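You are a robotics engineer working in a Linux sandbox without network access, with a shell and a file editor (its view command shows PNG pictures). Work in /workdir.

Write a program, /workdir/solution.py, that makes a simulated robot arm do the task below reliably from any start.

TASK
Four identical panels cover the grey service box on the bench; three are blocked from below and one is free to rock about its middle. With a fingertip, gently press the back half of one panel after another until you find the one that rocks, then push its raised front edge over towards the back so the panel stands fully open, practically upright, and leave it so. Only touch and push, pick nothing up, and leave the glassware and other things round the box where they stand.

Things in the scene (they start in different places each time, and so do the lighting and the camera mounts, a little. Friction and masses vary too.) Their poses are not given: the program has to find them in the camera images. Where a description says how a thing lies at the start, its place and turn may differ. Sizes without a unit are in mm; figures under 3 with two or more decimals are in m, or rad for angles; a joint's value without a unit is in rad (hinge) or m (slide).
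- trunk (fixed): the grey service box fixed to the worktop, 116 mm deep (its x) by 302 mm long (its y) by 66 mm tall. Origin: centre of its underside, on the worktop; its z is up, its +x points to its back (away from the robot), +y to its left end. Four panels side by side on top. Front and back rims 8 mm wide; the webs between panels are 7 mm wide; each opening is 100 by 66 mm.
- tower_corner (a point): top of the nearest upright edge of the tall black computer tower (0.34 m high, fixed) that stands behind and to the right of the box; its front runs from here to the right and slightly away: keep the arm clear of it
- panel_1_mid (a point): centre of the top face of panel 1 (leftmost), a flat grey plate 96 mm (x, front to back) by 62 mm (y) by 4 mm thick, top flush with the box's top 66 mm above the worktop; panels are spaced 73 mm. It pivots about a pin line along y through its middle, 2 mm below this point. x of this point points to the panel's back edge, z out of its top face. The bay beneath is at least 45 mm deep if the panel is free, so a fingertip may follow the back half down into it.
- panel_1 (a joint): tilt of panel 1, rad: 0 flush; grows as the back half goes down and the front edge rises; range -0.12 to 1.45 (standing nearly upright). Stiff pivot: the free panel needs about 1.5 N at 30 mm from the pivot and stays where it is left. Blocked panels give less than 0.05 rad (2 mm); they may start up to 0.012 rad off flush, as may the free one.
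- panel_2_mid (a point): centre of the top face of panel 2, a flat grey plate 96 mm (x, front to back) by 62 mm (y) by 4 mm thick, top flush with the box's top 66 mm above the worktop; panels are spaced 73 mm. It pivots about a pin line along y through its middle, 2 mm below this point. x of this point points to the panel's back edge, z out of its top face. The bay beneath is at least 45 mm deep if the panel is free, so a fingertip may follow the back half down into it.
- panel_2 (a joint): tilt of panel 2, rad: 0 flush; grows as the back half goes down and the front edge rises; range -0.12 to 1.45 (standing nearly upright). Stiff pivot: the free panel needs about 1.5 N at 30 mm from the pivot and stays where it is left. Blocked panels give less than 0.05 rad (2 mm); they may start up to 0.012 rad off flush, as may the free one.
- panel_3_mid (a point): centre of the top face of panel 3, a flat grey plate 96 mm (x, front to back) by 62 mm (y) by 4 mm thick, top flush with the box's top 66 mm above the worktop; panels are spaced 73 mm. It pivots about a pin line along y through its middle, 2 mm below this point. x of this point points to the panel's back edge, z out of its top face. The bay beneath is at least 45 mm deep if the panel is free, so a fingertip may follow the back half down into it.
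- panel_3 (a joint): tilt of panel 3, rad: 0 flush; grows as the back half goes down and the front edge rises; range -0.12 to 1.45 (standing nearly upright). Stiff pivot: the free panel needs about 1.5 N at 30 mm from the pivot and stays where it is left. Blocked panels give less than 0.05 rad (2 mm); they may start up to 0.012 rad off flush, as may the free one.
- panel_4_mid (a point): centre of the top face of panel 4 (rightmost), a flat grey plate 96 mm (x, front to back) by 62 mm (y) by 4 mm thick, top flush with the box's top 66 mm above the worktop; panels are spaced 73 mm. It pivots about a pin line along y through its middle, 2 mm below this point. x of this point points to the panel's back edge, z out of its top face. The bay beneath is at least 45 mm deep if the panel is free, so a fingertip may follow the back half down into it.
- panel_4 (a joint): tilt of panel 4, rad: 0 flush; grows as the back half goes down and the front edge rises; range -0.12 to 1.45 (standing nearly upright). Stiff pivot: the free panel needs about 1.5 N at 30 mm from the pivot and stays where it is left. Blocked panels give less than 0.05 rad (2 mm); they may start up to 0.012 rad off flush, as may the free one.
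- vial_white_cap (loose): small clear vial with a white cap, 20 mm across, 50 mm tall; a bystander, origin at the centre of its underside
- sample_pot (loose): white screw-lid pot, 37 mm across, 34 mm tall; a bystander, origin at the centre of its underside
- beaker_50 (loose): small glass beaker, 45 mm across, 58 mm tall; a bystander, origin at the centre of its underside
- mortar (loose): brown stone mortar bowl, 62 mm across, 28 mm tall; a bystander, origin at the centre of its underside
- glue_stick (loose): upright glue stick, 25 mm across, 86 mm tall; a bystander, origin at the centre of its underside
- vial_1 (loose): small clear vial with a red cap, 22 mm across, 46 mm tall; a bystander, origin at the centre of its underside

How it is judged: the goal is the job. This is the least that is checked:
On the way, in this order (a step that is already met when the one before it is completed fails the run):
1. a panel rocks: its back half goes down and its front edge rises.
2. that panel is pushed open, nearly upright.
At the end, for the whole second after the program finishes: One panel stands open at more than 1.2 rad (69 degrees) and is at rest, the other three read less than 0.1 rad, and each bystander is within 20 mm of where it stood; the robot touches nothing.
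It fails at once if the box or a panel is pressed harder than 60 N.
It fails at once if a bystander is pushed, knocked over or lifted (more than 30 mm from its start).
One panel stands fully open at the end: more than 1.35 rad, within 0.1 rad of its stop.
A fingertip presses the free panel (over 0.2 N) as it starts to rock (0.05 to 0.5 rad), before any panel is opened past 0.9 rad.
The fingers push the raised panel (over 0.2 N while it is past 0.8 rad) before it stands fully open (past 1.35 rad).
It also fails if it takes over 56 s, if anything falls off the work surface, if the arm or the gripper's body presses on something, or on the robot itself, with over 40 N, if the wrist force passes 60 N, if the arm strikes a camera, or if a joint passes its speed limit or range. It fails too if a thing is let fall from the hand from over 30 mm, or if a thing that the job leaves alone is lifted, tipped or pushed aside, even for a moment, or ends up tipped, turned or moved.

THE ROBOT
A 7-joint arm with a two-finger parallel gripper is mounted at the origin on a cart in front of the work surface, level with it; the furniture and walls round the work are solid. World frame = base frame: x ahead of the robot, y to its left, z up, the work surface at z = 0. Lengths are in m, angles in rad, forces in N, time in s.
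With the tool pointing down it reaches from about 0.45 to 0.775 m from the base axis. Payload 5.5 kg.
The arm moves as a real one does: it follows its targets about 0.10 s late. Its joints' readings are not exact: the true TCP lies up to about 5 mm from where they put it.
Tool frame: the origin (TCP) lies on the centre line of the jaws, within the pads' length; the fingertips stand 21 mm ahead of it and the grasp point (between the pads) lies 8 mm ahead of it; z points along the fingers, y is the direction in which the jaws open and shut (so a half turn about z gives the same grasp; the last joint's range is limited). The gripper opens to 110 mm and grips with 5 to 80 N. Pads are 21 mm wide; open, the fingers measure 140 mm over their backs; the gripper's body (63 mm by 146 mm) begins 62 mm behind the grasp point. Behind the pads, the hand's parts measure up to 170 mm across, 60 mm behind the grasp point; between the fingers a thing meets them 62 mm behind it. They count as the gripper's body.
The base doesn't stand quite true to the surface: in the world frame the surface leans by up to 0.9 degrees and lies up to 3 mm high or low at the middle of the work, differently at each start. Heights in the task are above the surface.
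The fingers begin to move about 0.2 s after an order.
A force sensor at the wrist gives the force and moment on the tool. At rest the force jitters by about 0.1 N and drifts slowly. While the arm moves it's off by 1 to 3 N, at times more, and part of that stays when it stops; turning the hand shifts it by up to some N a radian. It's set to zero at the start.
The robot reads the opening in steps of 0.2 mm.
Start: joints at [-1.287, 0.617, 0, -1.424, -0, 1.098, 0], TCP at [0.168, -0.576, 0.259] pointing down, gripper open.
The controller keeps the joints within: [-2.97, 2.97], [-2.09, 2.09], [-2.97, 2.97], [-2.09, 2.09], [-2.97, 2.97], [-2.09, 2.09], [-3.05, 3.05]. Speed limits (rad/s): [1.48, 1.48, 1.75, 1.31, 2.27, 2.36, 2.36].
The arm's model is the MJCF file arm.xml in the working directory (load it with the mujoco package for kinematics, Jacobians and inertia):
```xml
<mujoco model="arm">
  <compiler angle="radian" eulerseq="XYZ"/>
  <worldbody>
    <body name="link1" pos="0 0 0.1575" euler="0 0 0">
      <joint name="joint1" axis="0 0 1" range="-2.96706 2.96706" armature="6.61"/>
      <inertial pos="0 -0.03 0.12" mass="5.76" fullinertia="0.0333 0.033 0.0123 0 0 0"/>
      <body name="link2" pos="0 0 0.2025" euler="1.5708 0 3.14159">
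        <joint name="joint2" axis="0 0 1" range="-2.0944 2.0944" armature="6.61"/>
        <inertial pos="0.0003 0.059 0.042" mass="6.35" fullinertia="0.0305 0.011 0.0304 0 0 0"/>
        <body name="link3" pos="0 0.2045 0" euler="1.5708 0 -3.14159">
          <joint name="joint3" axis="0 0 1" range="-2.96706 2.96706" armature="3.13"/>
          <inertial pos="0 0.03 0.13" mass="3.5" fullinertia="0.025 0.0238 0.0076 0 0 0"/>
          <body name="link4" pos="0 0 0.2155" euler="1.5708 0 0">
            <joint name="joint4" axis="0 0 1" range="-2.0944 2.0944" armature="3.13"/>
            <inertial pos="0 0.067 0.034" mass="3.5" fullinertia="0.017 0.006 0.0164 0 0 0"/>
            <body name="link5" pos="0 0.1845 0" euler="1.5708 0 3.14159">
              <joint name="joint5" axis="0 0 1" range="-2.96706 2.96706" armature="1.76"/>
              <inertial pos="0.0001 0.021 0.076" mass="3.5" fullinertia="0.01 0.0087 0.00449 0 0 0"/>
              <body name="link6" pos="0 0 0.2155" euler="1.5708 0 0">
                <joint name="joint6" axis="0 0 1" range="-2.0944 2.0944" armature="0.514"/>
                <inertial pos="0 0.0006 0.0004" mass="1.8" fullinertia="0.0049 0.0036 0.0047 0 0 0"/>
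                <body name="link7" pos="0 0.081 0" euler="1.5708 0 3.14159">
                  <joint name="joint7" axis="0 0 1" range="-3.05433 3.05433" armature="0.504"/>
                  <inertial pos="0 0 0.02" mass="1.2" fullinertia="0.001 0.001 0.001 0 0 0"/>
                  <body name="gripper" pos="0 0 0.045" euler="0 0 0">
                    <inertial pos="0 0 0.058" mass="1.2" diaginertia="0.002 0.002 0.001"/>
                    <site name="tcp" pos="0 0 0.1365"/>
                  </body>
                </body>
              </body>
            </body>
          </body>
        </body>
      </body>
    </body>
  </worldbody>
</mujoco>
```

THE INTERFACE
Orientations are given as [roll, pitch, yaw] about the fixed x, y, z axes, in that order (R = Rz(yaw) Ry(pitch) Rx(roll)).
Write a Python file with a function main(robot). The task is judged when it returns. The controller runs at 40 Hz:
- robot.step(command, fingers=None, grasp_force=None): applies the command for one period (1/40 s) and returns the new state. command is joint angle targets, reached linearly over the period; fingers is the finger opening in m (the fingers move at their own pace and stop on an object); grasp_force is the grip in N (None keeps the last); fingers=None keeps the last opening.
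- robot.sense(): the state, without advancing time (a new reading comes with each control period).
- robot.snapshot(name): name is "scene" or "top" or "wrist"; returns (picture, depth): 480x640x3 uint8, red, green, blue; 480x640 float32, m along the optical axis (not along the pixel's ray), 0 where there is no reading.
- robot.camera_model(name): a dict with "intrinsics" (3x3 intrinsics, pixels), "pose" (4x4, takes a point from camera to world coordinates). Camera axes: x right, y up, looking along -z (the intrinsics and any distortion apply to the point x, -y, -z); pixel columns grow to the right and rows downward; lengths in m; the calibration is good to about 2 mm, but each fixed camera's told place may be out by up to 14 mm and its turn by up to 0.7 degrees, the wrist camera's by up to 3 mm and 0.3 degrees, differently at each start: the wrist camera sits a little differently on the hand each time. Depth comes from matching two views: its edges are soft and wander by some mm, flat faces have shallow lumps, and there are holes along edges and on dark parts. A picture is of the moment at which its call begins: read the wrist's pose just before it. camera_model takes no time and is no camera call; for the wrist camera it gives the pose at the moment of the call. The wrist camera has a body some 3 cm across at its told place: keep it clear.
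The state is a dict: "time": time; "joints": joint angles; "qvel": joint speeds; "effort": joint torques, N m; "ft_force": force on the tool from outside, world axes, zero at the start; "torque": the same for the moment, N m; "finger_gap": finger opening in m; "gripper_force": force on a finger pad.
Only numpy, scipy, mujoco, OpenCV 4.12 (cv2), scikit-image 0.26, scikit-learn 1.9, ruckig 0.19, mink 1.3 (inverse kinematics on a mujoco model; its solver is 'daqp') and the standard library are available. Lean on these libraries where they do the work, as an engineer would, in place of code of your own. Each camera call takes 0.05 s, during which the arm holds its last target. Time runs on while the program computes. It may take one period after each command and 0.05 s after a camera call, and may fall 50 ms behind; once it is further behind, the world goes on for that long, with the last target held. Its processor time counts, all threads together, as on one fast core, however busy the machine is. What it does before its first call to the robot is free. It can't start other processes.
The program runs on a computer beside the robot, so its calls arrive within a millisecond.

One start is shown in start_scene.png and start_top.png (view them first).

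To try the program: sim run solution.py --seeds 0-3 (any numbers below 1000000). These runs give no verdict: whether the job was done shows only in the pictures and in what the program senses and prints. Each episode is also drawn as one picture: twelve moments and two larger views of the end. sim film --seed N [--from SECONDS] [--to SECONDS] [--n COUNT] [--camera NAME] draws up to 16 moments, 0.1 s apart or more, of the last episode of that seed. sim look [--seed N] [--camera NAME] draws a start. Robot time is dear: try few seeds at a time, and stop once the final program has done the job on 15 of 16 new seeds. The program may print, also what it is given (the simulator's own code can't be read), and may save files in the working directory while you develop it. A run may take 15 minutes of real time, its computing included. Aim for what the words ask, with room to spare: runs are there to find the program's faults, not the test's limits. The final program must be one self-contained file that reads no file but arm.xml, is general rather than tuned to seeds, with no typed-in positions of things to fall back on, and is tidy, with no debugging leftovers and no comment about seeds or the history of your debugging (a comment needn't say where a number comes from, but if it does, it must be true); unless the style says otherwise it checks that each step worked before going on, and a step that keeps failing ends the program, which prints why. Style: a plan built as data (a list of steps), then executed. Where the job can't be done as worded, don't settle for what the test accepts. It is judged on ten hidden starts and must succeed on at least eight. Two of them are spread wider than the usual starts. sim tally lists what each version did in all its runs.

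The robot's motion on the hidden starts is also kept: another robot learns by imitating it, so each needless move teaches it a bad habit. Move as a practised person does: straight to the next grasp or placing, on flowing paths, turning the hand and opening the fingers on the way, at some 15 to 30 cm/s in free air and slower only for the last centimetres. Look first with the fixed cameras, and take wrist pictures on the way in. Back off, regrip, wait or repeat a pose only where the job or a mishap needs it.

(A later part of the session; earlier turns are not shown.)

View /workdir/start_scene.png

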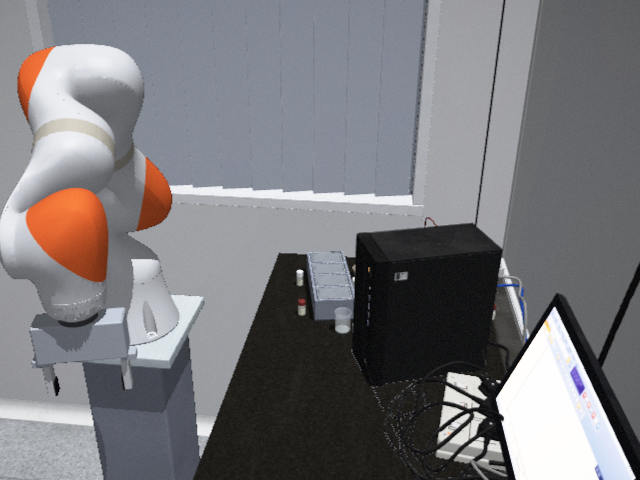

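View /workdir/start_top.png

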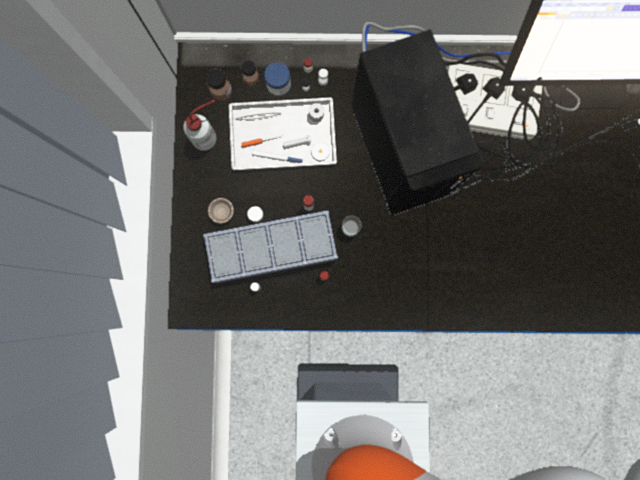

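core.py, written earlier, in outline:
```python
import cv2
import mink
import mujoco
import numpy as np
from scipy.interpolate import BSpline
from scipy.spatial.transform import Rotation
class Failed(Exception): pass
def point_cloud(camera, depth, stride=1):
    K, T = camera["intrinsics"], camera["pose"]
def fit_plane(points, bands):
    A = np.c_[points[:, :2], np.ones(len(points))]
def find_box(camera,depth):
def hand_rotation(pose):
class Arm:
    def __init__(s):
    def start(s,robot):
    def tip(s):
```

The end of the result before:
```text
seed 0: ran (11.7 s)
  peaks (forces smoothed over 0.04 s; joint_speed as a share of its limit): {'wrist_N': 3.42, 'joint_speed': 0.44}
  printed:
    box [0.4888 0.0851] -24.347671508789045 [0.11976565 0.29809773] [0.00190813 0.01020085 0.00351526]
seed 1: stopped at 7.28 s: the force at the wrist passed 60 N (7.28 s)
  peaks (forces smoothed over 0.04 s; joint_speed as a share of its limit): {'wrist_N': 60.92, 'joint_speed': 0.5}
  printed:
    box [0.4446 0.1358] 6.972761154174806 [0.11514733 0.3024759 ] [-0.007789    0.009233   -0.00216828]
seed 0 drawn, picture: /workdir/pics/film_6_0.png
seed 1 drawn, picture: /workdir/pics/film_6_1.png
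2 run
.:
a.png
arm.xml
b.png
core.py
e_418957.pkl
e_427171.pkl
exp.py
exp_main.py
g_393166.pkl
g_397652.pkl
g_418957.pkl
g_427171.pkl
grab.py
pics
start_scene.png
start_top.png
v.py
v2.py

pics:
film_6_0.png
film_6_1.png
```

```bash
cd /workdir; cat > v3.py <<'E'
import numpy as np,pickle,glob,cv2
np.set_printoptions(precision=2,suppress=True,linewidth=200)
ims=[]
for f in sorted(glob.glob('e_*.pkl')):
    shots,L,o,yaw=pickle.load(open(f,'rb'));print(f,o,len(shots))
    for i,r in enumerate(L):
        if (i%10==0) or (r[0]>6.5 and i%2==0) or r[9]>4: print(round(r[0],3),(r[1:4]-o)*1e3,(r[4:7]-r[1:4])*1e3,r[7:10],round(r[10],4))
    ims+=[s[1][...,::-1] for s in shots[1:]]
ims+=[ims[0]*0]*(-len(ims)%3)
cv2.imwrite('a.png',np.vstack([np.hstack(ims[i:i+3]) for i in range(0,len(ims),3)]))
E
python v3.py
```

View /workdir/a.png

View /workdir/pics/film_6_1.png

```text
e_418957.pkl [0.49 0.09 0.07] 7
0.075 [-320.72 -661.03  166.19] [-0.05 -0.08  0.  ] [-0.03  0.05 -0.19] 0.1104
0.325 [-315.17 -650.85  165.74] [-2.88 -5.2   0.2 ] [-0.45 -0.55  0.27] 0.0935
0.575 [-301.38 -625.58  164.6 ] [ -5.66 -10.4    0.45] [-0.89  0.04 -0.76] 0.005
0.825 [-280.75 -587.77  162.91] [ -7.92 -14.66   0.66] [-1.   -0.66  0.02] 0.0005
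1.075 [-254.67 -539.99  160.77] [ -9.66 -18.02   0.83] [-0.7   0.32  0.1 ] 0.0005
1.325 [-224.54 -484.79  158.3 ] [-10.91 -20.44   0.94] [-1.13 -0.17 -0.29] 0.0005
1.575 [-191.76 -424.73  155.61] [-11.68 -21.94   1.01] [-0.85  0.17 -0.1 ] 0.0005
1.825 [-157.73 -362.36  152.82] [-11.98 -22.54   1.03] [-0.65  0.1   0.18] 0.0005
2.075 [-123.83 -300.25  150.04] [-11.81 -22.23   1.01] [-0.66 -0.05 -0.22] 0.0005
2.325 [ -91.47 -240.96  147.38] [-11.17 -21.     0.95] [-0.7   0.63  0.26] 0.0005
2.575 [ -62.05 -187.04  144.97] [-10.03 -18.82   0.86] [-1.22 -0.08  0.22] 0.0005
2.825 [ -36.95 -141.04  142.91] [ -8.4  -15.71   0.72] [-1.04  0.5   0.03] 0.0005
3.125 [ -17.57 -105.54  141.32] [ -6.22 -11.58   0.53] [-0.88  0.26 -0.29] 0.0005
3.425 [ -5.32 -83.08 140.31] [-3.33 -6.12  0.27] [-1.44 -0.58  0.02] 0.0005
3.675 [ -1.53 -76.14 140.  ] [-0.51 -0.89  0.03] [-1.05  0.5  -0.2 ] 0.0005
3.925 [ -1.53 -76.14 140.  ] [-0. -0. -0.] [-1.31 -0.3  -0.25] 0.0005
4.225 [ -1.51 -76.08 139.8 ] [-0.02 -0.06  0.2 ] [-1.21 -0.4  -0.08] 0.0005
4.475 [  0.19 -70.11 119.62] [-0.71 -2.96  9.87] [-1.14  0.03  0.6 ] 0.0005
4.725 [  3.45 -58.63  80.88] [-1.1  -4.33 14.61] [-1.02 -0.31  0.12] 0.0005
4.975 [  6.53 -47.77  44.2 ] [-0.97 -3.51 11.9 ] [-1.06 -0.49 -0.79] 0.0005
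5.225 [  7.73 -43.56  30.  ] [-0.29 -0.57  2.  ] [-0.82 -0.02 -1.38] 0.0005
5.475 [  7.73 -43.56  30.  ] [-0.02 -0.   -0.  ] [-1.24 -0.2  -0.01] 0.0005
5.775 [  7.73 -43.56  26.25] [0.01 0.   1.34] [-1.14 -0.33  0.32] 0.0005
6.025 [  7.73 -43.56  22.5 ] [0.   0.   1.35] [-1.14 -0.01  0.23] 0.0005
6.275 [  7.73 -43.56  18.75] [-0.   -0.    1.34] [-1.32 -0.21  0.11] 0.0005
6.525 [  7.73 -43.56  15.  ] [-0.   -0.01  1.34] [-1.41 -0.39 -0.18] 0.0005
6.575 [  7.73 -43.56  14.25] [-0.   -0.01  1.34] [-1.39 -0.27 -0.14] 0.0005
6.625 [  7.73 -43.56  13.5 ] [ 0.01 -0.    1.35] [-1.51 -0.18  0.08] 0.0005
6.675 [  7.73 -43.56  12.75] [ 0.   -0.    1.35] [-1.25 -0.12  0.27] 0.0005
6.725 [  7.73 -43.56  12.  ] [ 0.   -0.    1.34] [-0.91 -0.25  0.2 ] 0.0005
6.775 [  7.73 -43.56  11.25] [ 0.01 -0.    1.35] [-1.31 -0.37  0.07] 0.0005
6.825 [  7.73 -43.56  10.5 ] [0.01 0.   1.35] [-1.03 -0.17  0.11] 0.0005
6.875 [  7.73 -43.56   9.75] [0.   0.   1.34] [-1.24 -0.31  0.02] 0.0005
6.925 [  7.73 -43.56   9.  ] [ 0.   -0.    1.34] [-1.41  0.08  0.09] 0.0005
6.975 [  7.73 -43.56   8.25] [ 0.01 -0.    1.35] [-1.24 -0.13  0.13] 0.0005
7.025 [  7.73 -43.56   7.5 ] [-0.01  0.01  1.34] [-1.11 -0.32 -0.23] 0.0005
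7.075 [  7.73 -43.56   6.75] [0.   0.   1.34] [-1.22 -0.21  0.17] 0.0005
7.125 [  7.73 -43.56   6.  ] [0.   0.   1.35] [-1.38 -0.29  0.17] 0.0005
7.175 [  7.73 -43.56   5.25] [ 0.   -0.    1.34] [-1.38  0.07  0.01] 0.0005
7.225 [  7.73 -43.56   4.5 ] [-0.    0.    1.34] [-1.19 -0.08  0.1 ] 0.0005
7.275 [  7.73 -43.56   3.75] [ 0.   -0.01  1.35] [-1.04 -0.19 -0.35] 0.0005
7.325 [  7.73 -43.56   3.  ] [0.   0.   1.35] [-0.9  -0.16 -0.  ] 0.0005
7.375 [  7.73 -43.56   2.25] [0.   0.   1.35] [-0.79 -0.21  0.03] 0.0005
7.425 [  7.73 -43.56   1.5 ] [-0.    0.    1.34] [-1.36 -0.15 -0.22] 0.0005
7.475 [  7.73 -43.56   0.75] [ 0.   -0.    1.35] [-1.06 -0.15 -0.21] 0.0005
7.525 [  7.73 -43.56  -0.  ] [ 0.   -0.    1.35] [-1.04 -0.09 -0.01] 0.0005
7.575 [  7.73 -43.56  -0.75] [0.   0.   1.35] [-1.04 -0.01 -0.14] 0.0005
7.625 [  7.73 -43.56  -1.5 ] [-0.   -0.    1.34] [-1.43 -0.09  0.75] 0.0005
7.675 [  7.73 -43.56  -2.25] [ 0.05 -0.01  1.38] [-1.2  -0.44  2.46] 0.0005
7.725 [  7.73 -43.56  -3.  ] [ 0.08 -0.01  1.4 ] [-1.1  -0.51  2.51] 0.0005
7.775 [  7.73 -43.56  -3.75] [ 0.1  -0.02  1.41] [-0.76 -0.34  2.56] 0.0005
7.825 [  7.73 -43.56  -4.5 ] [ 0.1  -0.01  1.42] [-0.85 -0.33  2.56] 0.0005
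7.875 [  7.73 -43.56  -5.25] [ 0.1  -0.    1.41] [-0.99  0.07  2.62] 0.0005
7.925 [  7.73 -43.56  -6.  ] [0.06 0.01 1.41] [-1.47  0.29  2.93] 0.0005
7.975 [  7.73 -43.56  -6.75] [0.03 0.03 1.4 ] [-2.23  0.22  2.84] 0.0005
8.025 [  7.73 -43.56  -7.5 ] [-0.02  0.05  1.39] [-2.39  0.44  2.96] 0.0005
8.075 [  7.73 -43.56  -8.25] [-0.04  0.05  1.38] [-2.05  0.78  2.95] 0.0005
8.125 [  7.73 -43.56  -9.  ] [-0.04  0.05  1.38] [-2.34  0.38  3.06] 0.0005
8.175 [  7.73 -43.56  -9.75] [-0.02  0.03  1.39] [-2.05  0.36  3.11] 0.0005
8.225 [  7.73 -43.56 -10.5 ] [0.   0.02 1.4 ] [-2.15  0.05  3.36] 0.0005
8.275 [  7.73 -43.56 -11.25] [0.   0.02 1.4 ] [-1.75  0.16  2.89] 0.0005
8.325 [  7.73 -43.56 -12.  ] [0.01 0.03 1.4 ] [-1.8  -0.55  3.17] 0.0005
8.375 [  7.73 -43.56 -12.75] [0.02 0.02 1.4 ] [-1.64 -0.21  2.58] 0.0005
8.425 [  7.73 -43.56 -13.5 ] [0.03 0.02 1.4 ] [-1.57 -0.17  2.89] 0.0005
8.475 [  7.73 -43.56 -14.25] [0.04 0.01 1.4 ] [-1.56 -0.23  3.14] 0.0005
8.525 [  7.73 -43.56 -15.  ] [0.04 0.   1.4 ] [-1.59 -0.    2.7 ] 0.0005
8.575 [  7.73 -43.56 -15.75] [0.05 0.02 1.4 ] [-1.33 -0.28  2.58] 0.0005
8.625 [  7.73 -43.56 -16.5 ] [0.06 0.01 1.41] [-1.22 -0.56  2.51] 0.0005
8.675 [  7.73 -43.56 -17.25] [0.07 0.   1.41] [-1.27 -0.38  2.43] 0.0005
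8.725 [  7.73 -43.56 -18.  ] [0.07 0.   1.41] [-0.88 -0.2   2.66] 0.0005
8.775 [  7.73 -43.56 -18.75] [0.07 0.   1.41] [-0.46 -0.35  2.48] 0.0005
8.825 [  7.73 -43.56 -18.75] [ 0.08 -0.    0.7 ] [-1.05 -0.18  1.76] 0.0005
8.875 [  7.73 -43.56 -18.75] [0.05 0.   0.28] [-1.03 -0.41  1.75] 0.0005
8.925 [  7.73 -43.56 -18.75] [0.05 0.   0.12] [-1.02 -0.34  2.26] 0.0005
8.975 [  7.73 -43.56 -18.75] [ 0.06 -0.    0.07] [-0.92 -0.59  2.13] 0.0005
9.025 [  7.73 -43.56 -18.75] [ 0.07 -0.    0.06] [-0.99 -0.38  2.25] 0.0005
9.075 [  7.73 -43.56 -18.75] [ 0.06 -0.    0.05] [-1.01 -0.31  2.3 ] 0.0005
9.125 [  7.73 -43.56 -18.75] [ 0.07 -0.    0.06] [-1.1  -0.16  2.43] 0.0005
9.175 [  7.73 -43.56 -18.75] [0.06 0.   0.05] [-1.15 -0.39  2.4 ] 0.0005
9.225 [  7.73 -43.56 -18.75] [0.07 0.   0.06] [-1.14 -0.53  2.12] 0.0005
9.275 [  7.73 -43.56 -18.75] [ 0.07 -0.    0.06] [-1.08 -0.15  2.39] 0.0005
9.325 [  7.73 -43.56 -18.75] [ 0.07 -0.    0.06] [-1.15 -0.24  2.22] 0.0005
9.425 [  7.73 -43.56 -18.47] [ 0.07  0.   -0.22] [-1.07 -0.32  2.21] 0.0005
9.475 [  7.73 -43.56 -16.39] [ 0.02  0.   -2.13] [-0.66 -0.31 -0.47] 0.0005
9.525 [  7.73 -43.56 -12.55] [-0.08 -0.   -4.93] [-1.11 -0.21 -1.71] 0.0005
9.575 [  7.73 -43.56  -7.28] [-0.15 -0.02 -7.66] [-1.08 -0.27 -1.65] 0.0005
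9.625 [  7.73 -43.56  -0.93] [-0.15 -0.02 -9.96] [-0.48 -0.13 -0.87] 0.0005
9.675 [  7.73 -43.56   6.19] [ -0.13  -0.01 -11.7 ] [-0.94 -0.73 -0.66] 0.0005
9.725 [  7.73 -43.56  13.72] [ -0.09  -0.   -12.85] [-1.41 -0.23 -1.26] 0.0005
9.775 [  7.73 -43.56  21.33] [ -0.04  -0.   -13.39] [-1.19 -0.16 -0.43] 0.0005
9.825 [  7.73 -43.56  28.69] [  0.01   0.01 -13.33] [-0.79 -0.19 -0.32] 0.0005
9.875 [  7.73 -43.56  35.47] [  0.05  -0.   -12.69] [-1.46 -0.06  0.3 ] 0.0005
9.925 [  7.73 -43.56  41.32] [  0.09   0.01 -11.42] [-1.07  0.02  0.04] 0.0005
9.975 [  7.73 -43.56  45.92] [ 0.12  0.01 -9.56] [-1.96  0.1   0.7 ] 0.0005
10.025 [  7.73 -43.56  48.92] [ 0.14  0.01 -7.11] [-1.29  0.53  0.19] 0.0005
10.075 [  7.73 -43.56  50.  ] [ 0.18  0.01 -4.05] [-1.34  0.13  1.52] 0.0005
10.125 [  7.73 -43.56  50.  ] [ 0.19  0.01 -1.54] [-0.93  0.16  1.11] 0.0005
10.175 [  7.73 -43.56  50.  ] [ 0.17  0.01 -0.47] [-1.01 -0.18  0.61] 0.0005
10.225 [  7.73 -43.56  50.  ] [ 0.09  0.01 -0.13] [-1.33 -0.08  0.29] 0.0005
10.275 [  7.73 -43.56  50.  ] [ 0.05  0.01 -0.03] [-1.14 -0.46  0.06] 0.0005
10.325 [  7.73 -43.56  50.  ] [ 0.02 -0.   -0.01] [-1.26 -0.17  0.1 ] 0.0005
e_427171.pkl [0.44 0.14 0.06] 5
0.075 [-276.59 -711.77  175.88] [-0.05 -0.09  0.01] [ 0.13  0.06 -0.11] 0.1104
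0.325 [-271.11 -700.53  175.25] [-2.84 -5.75  0.29] [-0.26 -0.56  0.31] 0.0935
0.575 [-257.51 -672.62  173.7 ] [ -5.58 -11.47   0.63] [ 0.2  -0.04  0.8 ] 0.005
0.825 [-237.15 -630.87  171.38] [ -7.8  -16.2    0.91] [-0.33 -0.47 -0.17] 0.0005
1.075 [-211.43 -578.1   168.45] [ -9.5  -19.89   1.13] [-0.58  0.31  0.39] 0.0005
1.325 [-181.71 -517.14  165.07] [-10.71 -22.57   1.29] [0.3  0.36 0.44] 0.0005
1.575 [-149.38 -450.81  161.38] [-11.45 -24.22   1.38] [ 0.11  1.   -0.79] 0.0005
1.825 [-115.81 -381.93  157.56] [-11.76 -24.87   1.4 ] [0.57 1.17 0.94] 0.0005
2.075 [ -82.37 -313.34  153.75] [-11.53 -24.58   1.4 ] [ 1.08  0.95 -0.06] 0.0005
2.325 [ -50.45 -247.86  150.11] [-10.95 -23.2    1.29] [0.91 1.02 0.37] 0.0005
2.575 [ -21.42 -188.31  146.8 ] [ -9.87 -20.81   1.16] [ 0.6   2.08 -0.21] 0.0005
2.825 [   3.34 -137.52  143.98] [ -8.26 -17.36   0.98] [0.54 1.3  0.38] 0.0005
3.125 [ 22.45 -98.31 141.8 ] [ -6.11 -12.79   0.73] [0.49 1.16 0.43] 0.0005
3.425 [ 34.54 -73.51 140.43] [-3.28 -6.76  0.37] [0.78 1.33 0.08] 0.0005
3.675 [ 38.28 -65.84 140.  ] [-0.52 -0.99  0.04] [ 0.47  1.83 -0.12] 0.0005
3.925 [ 38.28 -65.84 140.  ] [-0.01  0.   -0.  ] [0.37 1.24 0.05] 0.0005
4.225 [ 38.26 -65.78 139.8 ] [ 0.02 -0.06  0.2 ] [ 0.28  1.45 -0.23] 0.0005
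4.475 [ 36.6  -59.79 119.62] [ 0.91 -2.95  9.88] [0.48 0.97 1.28] 0.0005
4.725 [ 33.42 -48.29  80.88] [ 1.32 -4.31 14.59] [0.61 1.   0.7 ] 0.0005
4.975 [ 30.41 -37.41  44.2 ] [ 1.05 -3.51 11.9 ] [0.12 1.12 0.02] 0.0005
5.225 [ 29.25 -33.2   30.  ] [ 0.04 -0.58  2.  ] [ 0.24  1.93 -1.18] 0.0005
5.475 [ 29.25 -33.2   30.  ] [-0.02 -0.    0.  ] [0.14 1.34 0.02] 0.0005
5.775 [ 29.25 -33.2   26.25] [ 0.01 -0.    1.34] [0.07 1.51 0.16] 0.0005
6.025 [ 29.25 -33.2   22.5 ] [-0.    0.01  1.34] [ 0.2   1.2  -0.17] 0.0005
6.275 [ 29.25 -33.2   18.75] [-0.    0.    1.34] [0.19 1.33 0.23] 0.0005
6.525 [ 29.25 -33.2   15.  ] [ 0.   -0.    1.34] [0.61 1.01 0.05] 0.0005
6.575 [ 29.25 -33.2   14.25] [0.   0.   1.35] [0.07 1.54 0.32] 0.0005
6.625 [ 29.25 -33.2   13.5 ] [ 0.   -0.    1.34] [0.53 1.59 0.2 ] 0.0005
6.675 [ 29.25 -33.2   12.75] [0.   0.01 1.35] [ 0.33  1.15 -0.01] 0.0005
6.725 [ 29.25 -33.2   12.  ] [ 0.   -0.    1.35] [0.32 0.99 0.39] 0.0005
6.775 [ 29.25 -33.2   11.25] [ 0.   -0.    1.34] [0.29 1.34 0.11] 0.0005
6.825 [ 29.25 -33.2   10.5 ] [ 0.   -0.    1.34] [0.25 1.43 0.14] 0.0005
6.875 [ 29.25 -33.2    9.75] [-0.    0.    1.34] [0.42 1.49 0.09] 0.0005
6.925 [ 29.25 -33.2    9.  ] [-0.    0.01  1.34] [0.26 1.49 0.03] 0.0005
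6.975 [ 29.25 -33.2    8.25] [ 0.   -0.    1.35] [0.09 1.36 0.22] 0.0005
7.025 [ 29.25 -33.2    7.5 ] [0.   0.   1.35] [0.19 1.32 0.17] 0.0005
7.075 [ 29.25 -33.2    6.75] [ 0.01 -0.    1.35] [0.3  1.29 0.39] 0.0005
7.125 [ 29.25 -33.2    6.  ] [0.01 0.   1.35] [-0.47  1.33  5.95] 0.0005
7.15 [ 29.25 -33.2    5.62] [0.03 0.   1.41] [-3.16  0.31 21.21] 0.0005
7.175 [ 29.25 -33.2    5.62] [0.06 0.01 1.2 ] [-7.88 -0.96 42.23] 0.0005
7.2 [ 29.25 -33.2    5.62] [0.08 0.03 1.11] [-11.17  -1.98  54.68] 0.0005
7.225 [ 29.25 -33.2    5.62] [0.1  0.03 1.06] [-12.58  -2.36  59.88] 0.0005
7.25 [ 29.25 -33.2    5.62] [0.12 0.03 1.04] [-13.72  -2.46  62.11] 0.0005
7.275 [ 29.25 -33.2    5.62] [0.12 0.02 1.03] [-13.94  -2.72  62.96] 0.0005
```

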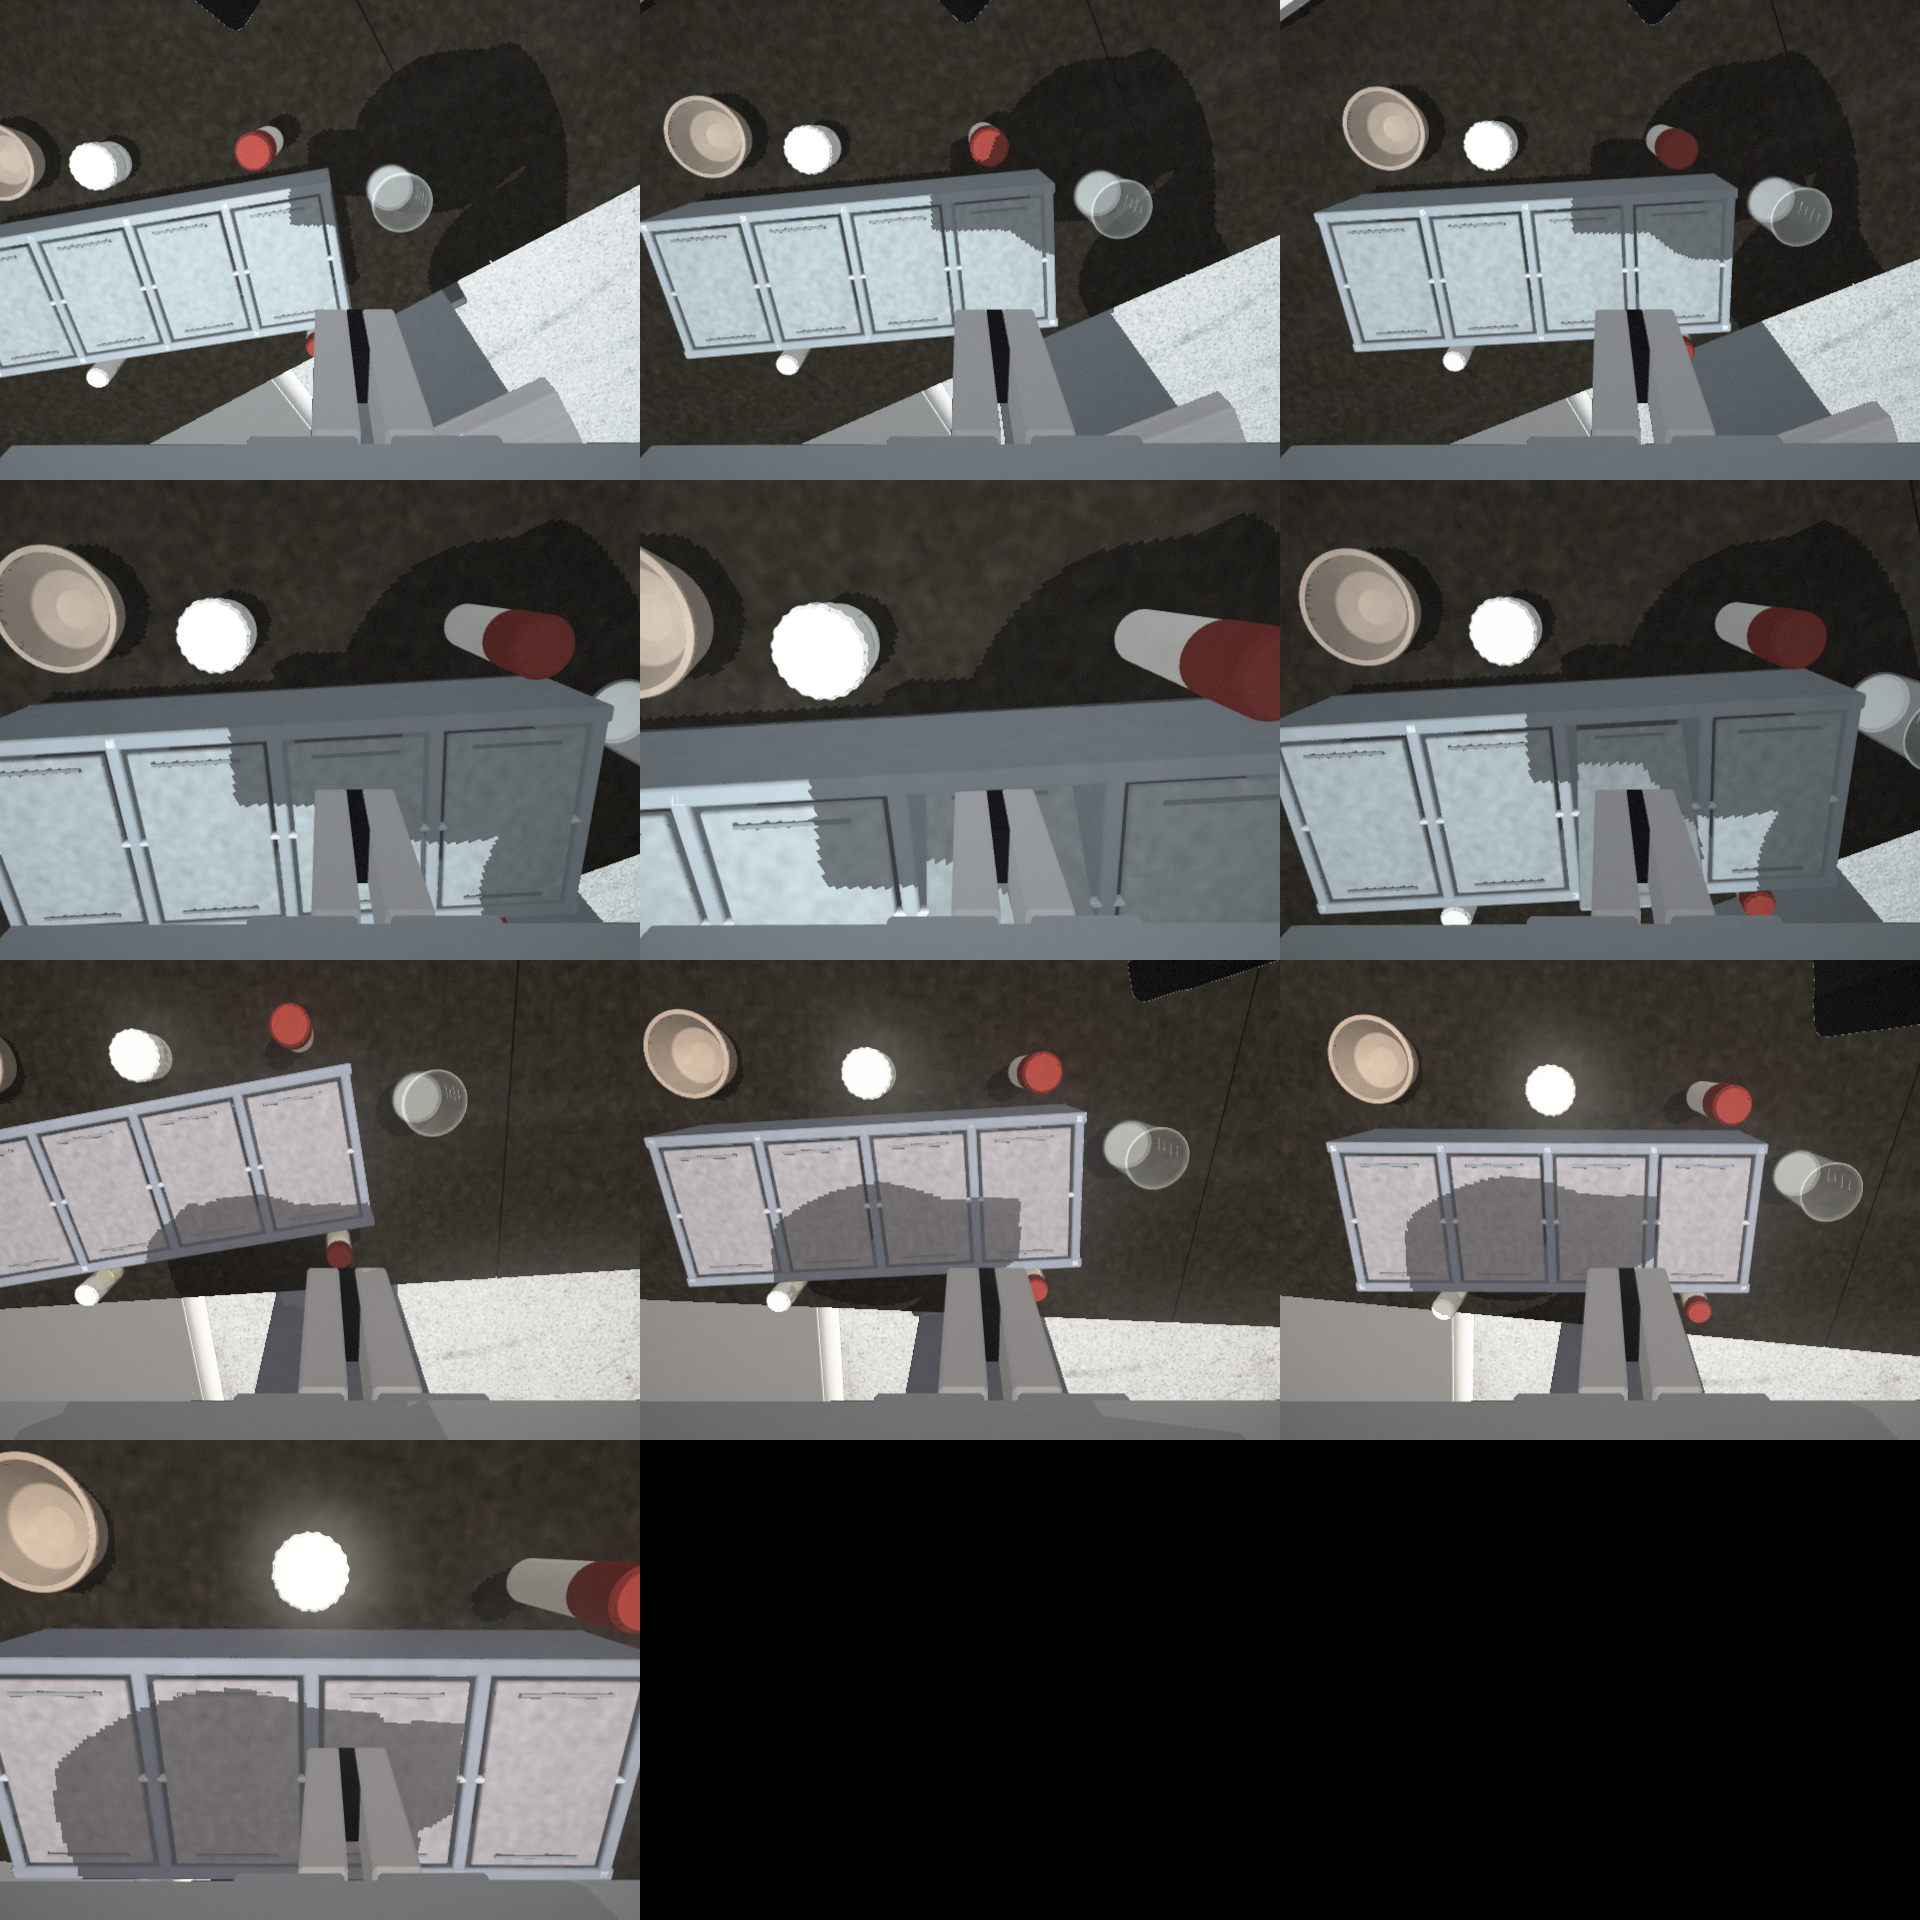

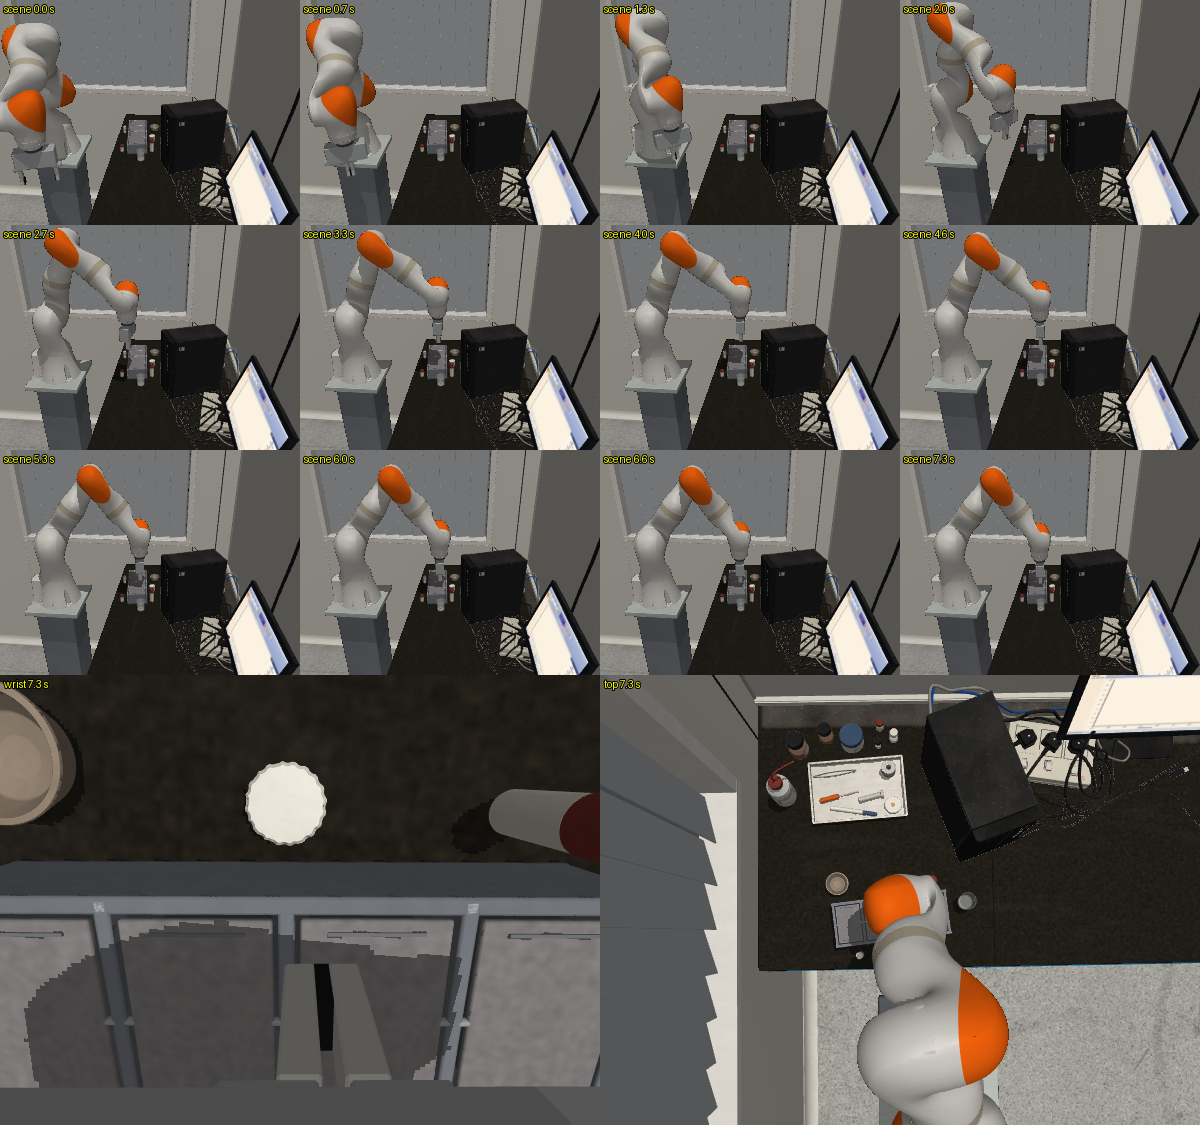

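```bash
cd /workdir; cat > vis.py <<'E'
from core import *
from scipy.optimize import minimize
from scipy.ndimage import map_coordinates
PANEL_Y={1:.1095,2:.0365,3:-.0365,4:-.1095}
def frame(origin,yaw,slope=(0,0)):
    z=np.array([-slope[0],-slope[1],1.0]);z/=np.linalg.norm(z)
    y=np.cross(z,[np.cos(yaw),np.sin(yaw),0]);y/=np.linalg.norm(y)
    T=np.eye(4);T[:3]=np.c_[np.cross(y,z),y,z,origin];return T
def apply(T,p): return np.asarray(p)@T[:3,:3].T+T[:3,3]
def gap_points():
    along,across=np.linspace(-.044,.044,23),np.linspace(-.028,.028,15)
    ring=[(x,s*.032) for x in along for s in(-1,1)]+[(s*.049,y) for y in across for s in(-1,1)]
    return np.concatenate([np.array(ring)+[0,y] for y in PANEL_Y.values()])
def refine_box(box,camera,picture,depth):
    P=point_cloud(camera,depth,4).reshape(-1,3)
    L=apply(np.linalg.inv(box),P)
    on=(np.abs(L[:,:2])<BOX_SIZE/2-.01).all(1)&(np.abs(L[:,2])<.03)
    plane=fit_plane(P[on],(.008,.004,.002))
    yaw=np.arctan2(box[1,0],box[0,0])
    box=frame(np.r_[box[:2,3],box[:2,3]@plane[:2]+plane[2]],yaw,plane[:2])
    half=(BOX_SIZE*500).astype(int)+50
    grid=np.stack(np.meshgrid(*[np.arange(-h,h+1)*1e-3 for h in half],[0.],indexing='ij'),-1)[:,:,0]
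    C=apply(np.linalg.inv(camera['pose'])@box,grid);K=camera['intrinsics'];rng=-C[...,2]
    u=(K[0,2]+K[0,0]*C[...,0]/rng).astype('f4');v=(K[1,2]-K[1,1]*C[...,1]/rng).astype('f4')
    seen=cv2.remap(depth,u,v,cv2.INTER_NEAREST)
    beyond=seen-rng
    plateau=np.where(np.abs(beyond)<.005,1,np.where(beyond>.005,-1,0)).astype('f4')
    grey=np.log(cv2.remap(cv2.cvtColor(picture,cv2.COLOR_RGB2GRAY),u,v,cv2.INTER_LINEAR,borderMode=cv2.BORDER_REPLICATE).astype('f4')+10)
    dark=np.minimum(cv2.morphologyEx(grey,cv2.MORPH_BLACKHAT,np.ones((5,5))),.3)
    dark=cv2.GaussianBlur(dark*((seen==0)|(beyond>-.01)),(0,0),1.0).astype('f4')
    size=tuple((BOX_SIZE[::-1]*1000).astype(int)+1);best=[]
    for turn in np.arange(-4,4.1,1):
        W=cv2.getRotationMatrix2D(tuple(half[::-1].astype(float)),-turn,1)
        s=cv2.boxFilter(cv2.warpAffine(plateau,W,plateau.shape[::-1]),-1,size)[half[0]-45:half[0]+46,half[1]-45:half[1]+46]
        i=np.unravel_index(s.argmax(),s.shape);a=np.radians(turn)
        best.append((s.max(),np.r_[rot2(a)@(np.array(i)-45),turn]))
    q,x0=max(best,key=lambda b:b[0])
    G=gap_points()*1000
    def cost(x): return -map_coordinates(dark,(G@rot2(np.radians(x[2])).T+x[:2]+half).T,order=1).mean()
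    starts=[x0+[a,b,0] for a in range(-4,5,2) for b in range(-4,5,2)]
    x1=min(starts,key=cost)
    r=minimize(cost,x1,method='Nelder-Mead',options=dict(initial_simplex=x1+np.vstack([np.zeros(3),np.diag([1,1,.5])]),xatol=.1,fatol=1e-3))
    x=r.x
    print('  ',round(q,2),x0.round(1),x.round(2),round(-r.fun,3),np.degrees(plane[:2]).round(2))
    return frame(apply(box,[x[0]/1e3,x[1]/1e3,0]),yaw+np.radians(x[2]),plane[:2]),plateau,dark,G@rot2(np.radians(x[2])).T+x[:2]+half
def rot2(a): return np.array([[np.cos(a),-np.sin(a)],[np.sin(a),np.cos(a)]])
if __name__=='__main__':
    import pickle,glob,time
    ims=[]
    for f in sorted(glob.glob('e_*.pkl')):
        shots,L,o,yaw=pickle.load(open(f,'rb'))
        for s in shots[1:5]:
            t=time.process_time();T,p,d,G=refine_box(frame(o,yaw),*s);t=time.process_time()-t
            print((T[:3,3]-o).round(4)*1e3,np.degrees(np.arctan2(T[1,0],T[0,0])).round(2),'z at p3',(apply(T,[.025,-.0365,0])-o)[2]*1e3,t)
            e=cv2.cvtColor(np.clip(d*1000,0,255).astype('u1'),cv2.COLOR_GRAY2BGR);Gi=G.round().astype(int);e2=e.copy();e2[Gi[:,0],Gi[:,1]]=(0,0,255)
            ims.append(np.hstack([cv2.cvtColor((p*127+128).astype('u1'),cv2.COLOR_GRAY2BGR),e,e2]))
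    cv2.imwrite('a.png',np.vstack(ims))
E
OMP_NUM_THREADS=1 python vis.py
```

View /workdir/a.png

```text
   0.75 [-9.8 -3.5  3. ] [-11.29  -6.39   3.23] 0.221 [-0.13  0.55]
[-12.9  -1.2   0.6] -21.11 z at p3 0.1310237721335178 0.017589010000000016
   0.78 [-9.7 -6.5  3. ] [-10.19  -6.67   3.36] 0.224 [-0.02  0.5 ]
[-12.   -1.9   0.7] -20.99 z at p3 0.33421927728523315 0.016192448000000026
   0.77 [-8.6 -8.5  3. ] [-9.65 -6.76  3.34] 0.219 [0.05 0.49]
[-11.6  -2.2   0.7] -21.01 z at p3 0.36779553995819336 0.01328971499999998
   0.67 [-7.8 -3.4  3. ] [-8.51 -6.49  3.39] 0.16 [-0.    0.52]
[-10.4  -2.4   0.9] -20.95 z at p3 0.5214063436859151 0.013278665000000023
   0.73 [  3.7 -17.1  -1. ] [  3.03 -19.56  -0.07] 0.202 [-0.62 -0.15]
[  5.4 -19.    7.5] 6.91 z at p3 7.250559935220877 0.013612906000000036
   0.79 [  4. -20.   0.] [  3.81 -20.51  -0.09] 0.216 [-0.63 -0.17]
[  6.3 -19.9   7.8] 6.88 z at p3 7.552515983759999 0.012660614999999986
   0.77 [  5. -20.   0.] [  4.3  -20.6   -0.18] 0.198 [-0.67 -0.21]
[  6.8 -19.9   8. ] 6.79 z at p3 7.795421840661717 0.014428097000000029
   0.74 [  6. -17.   0.] [  5.52 -20.46  -0.24] 0.182 [-0.75 -0.2 ]
[  8.  -19.6   8.2] 6.74 z at p3 7.889899090610234 0.014723896999999986
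```

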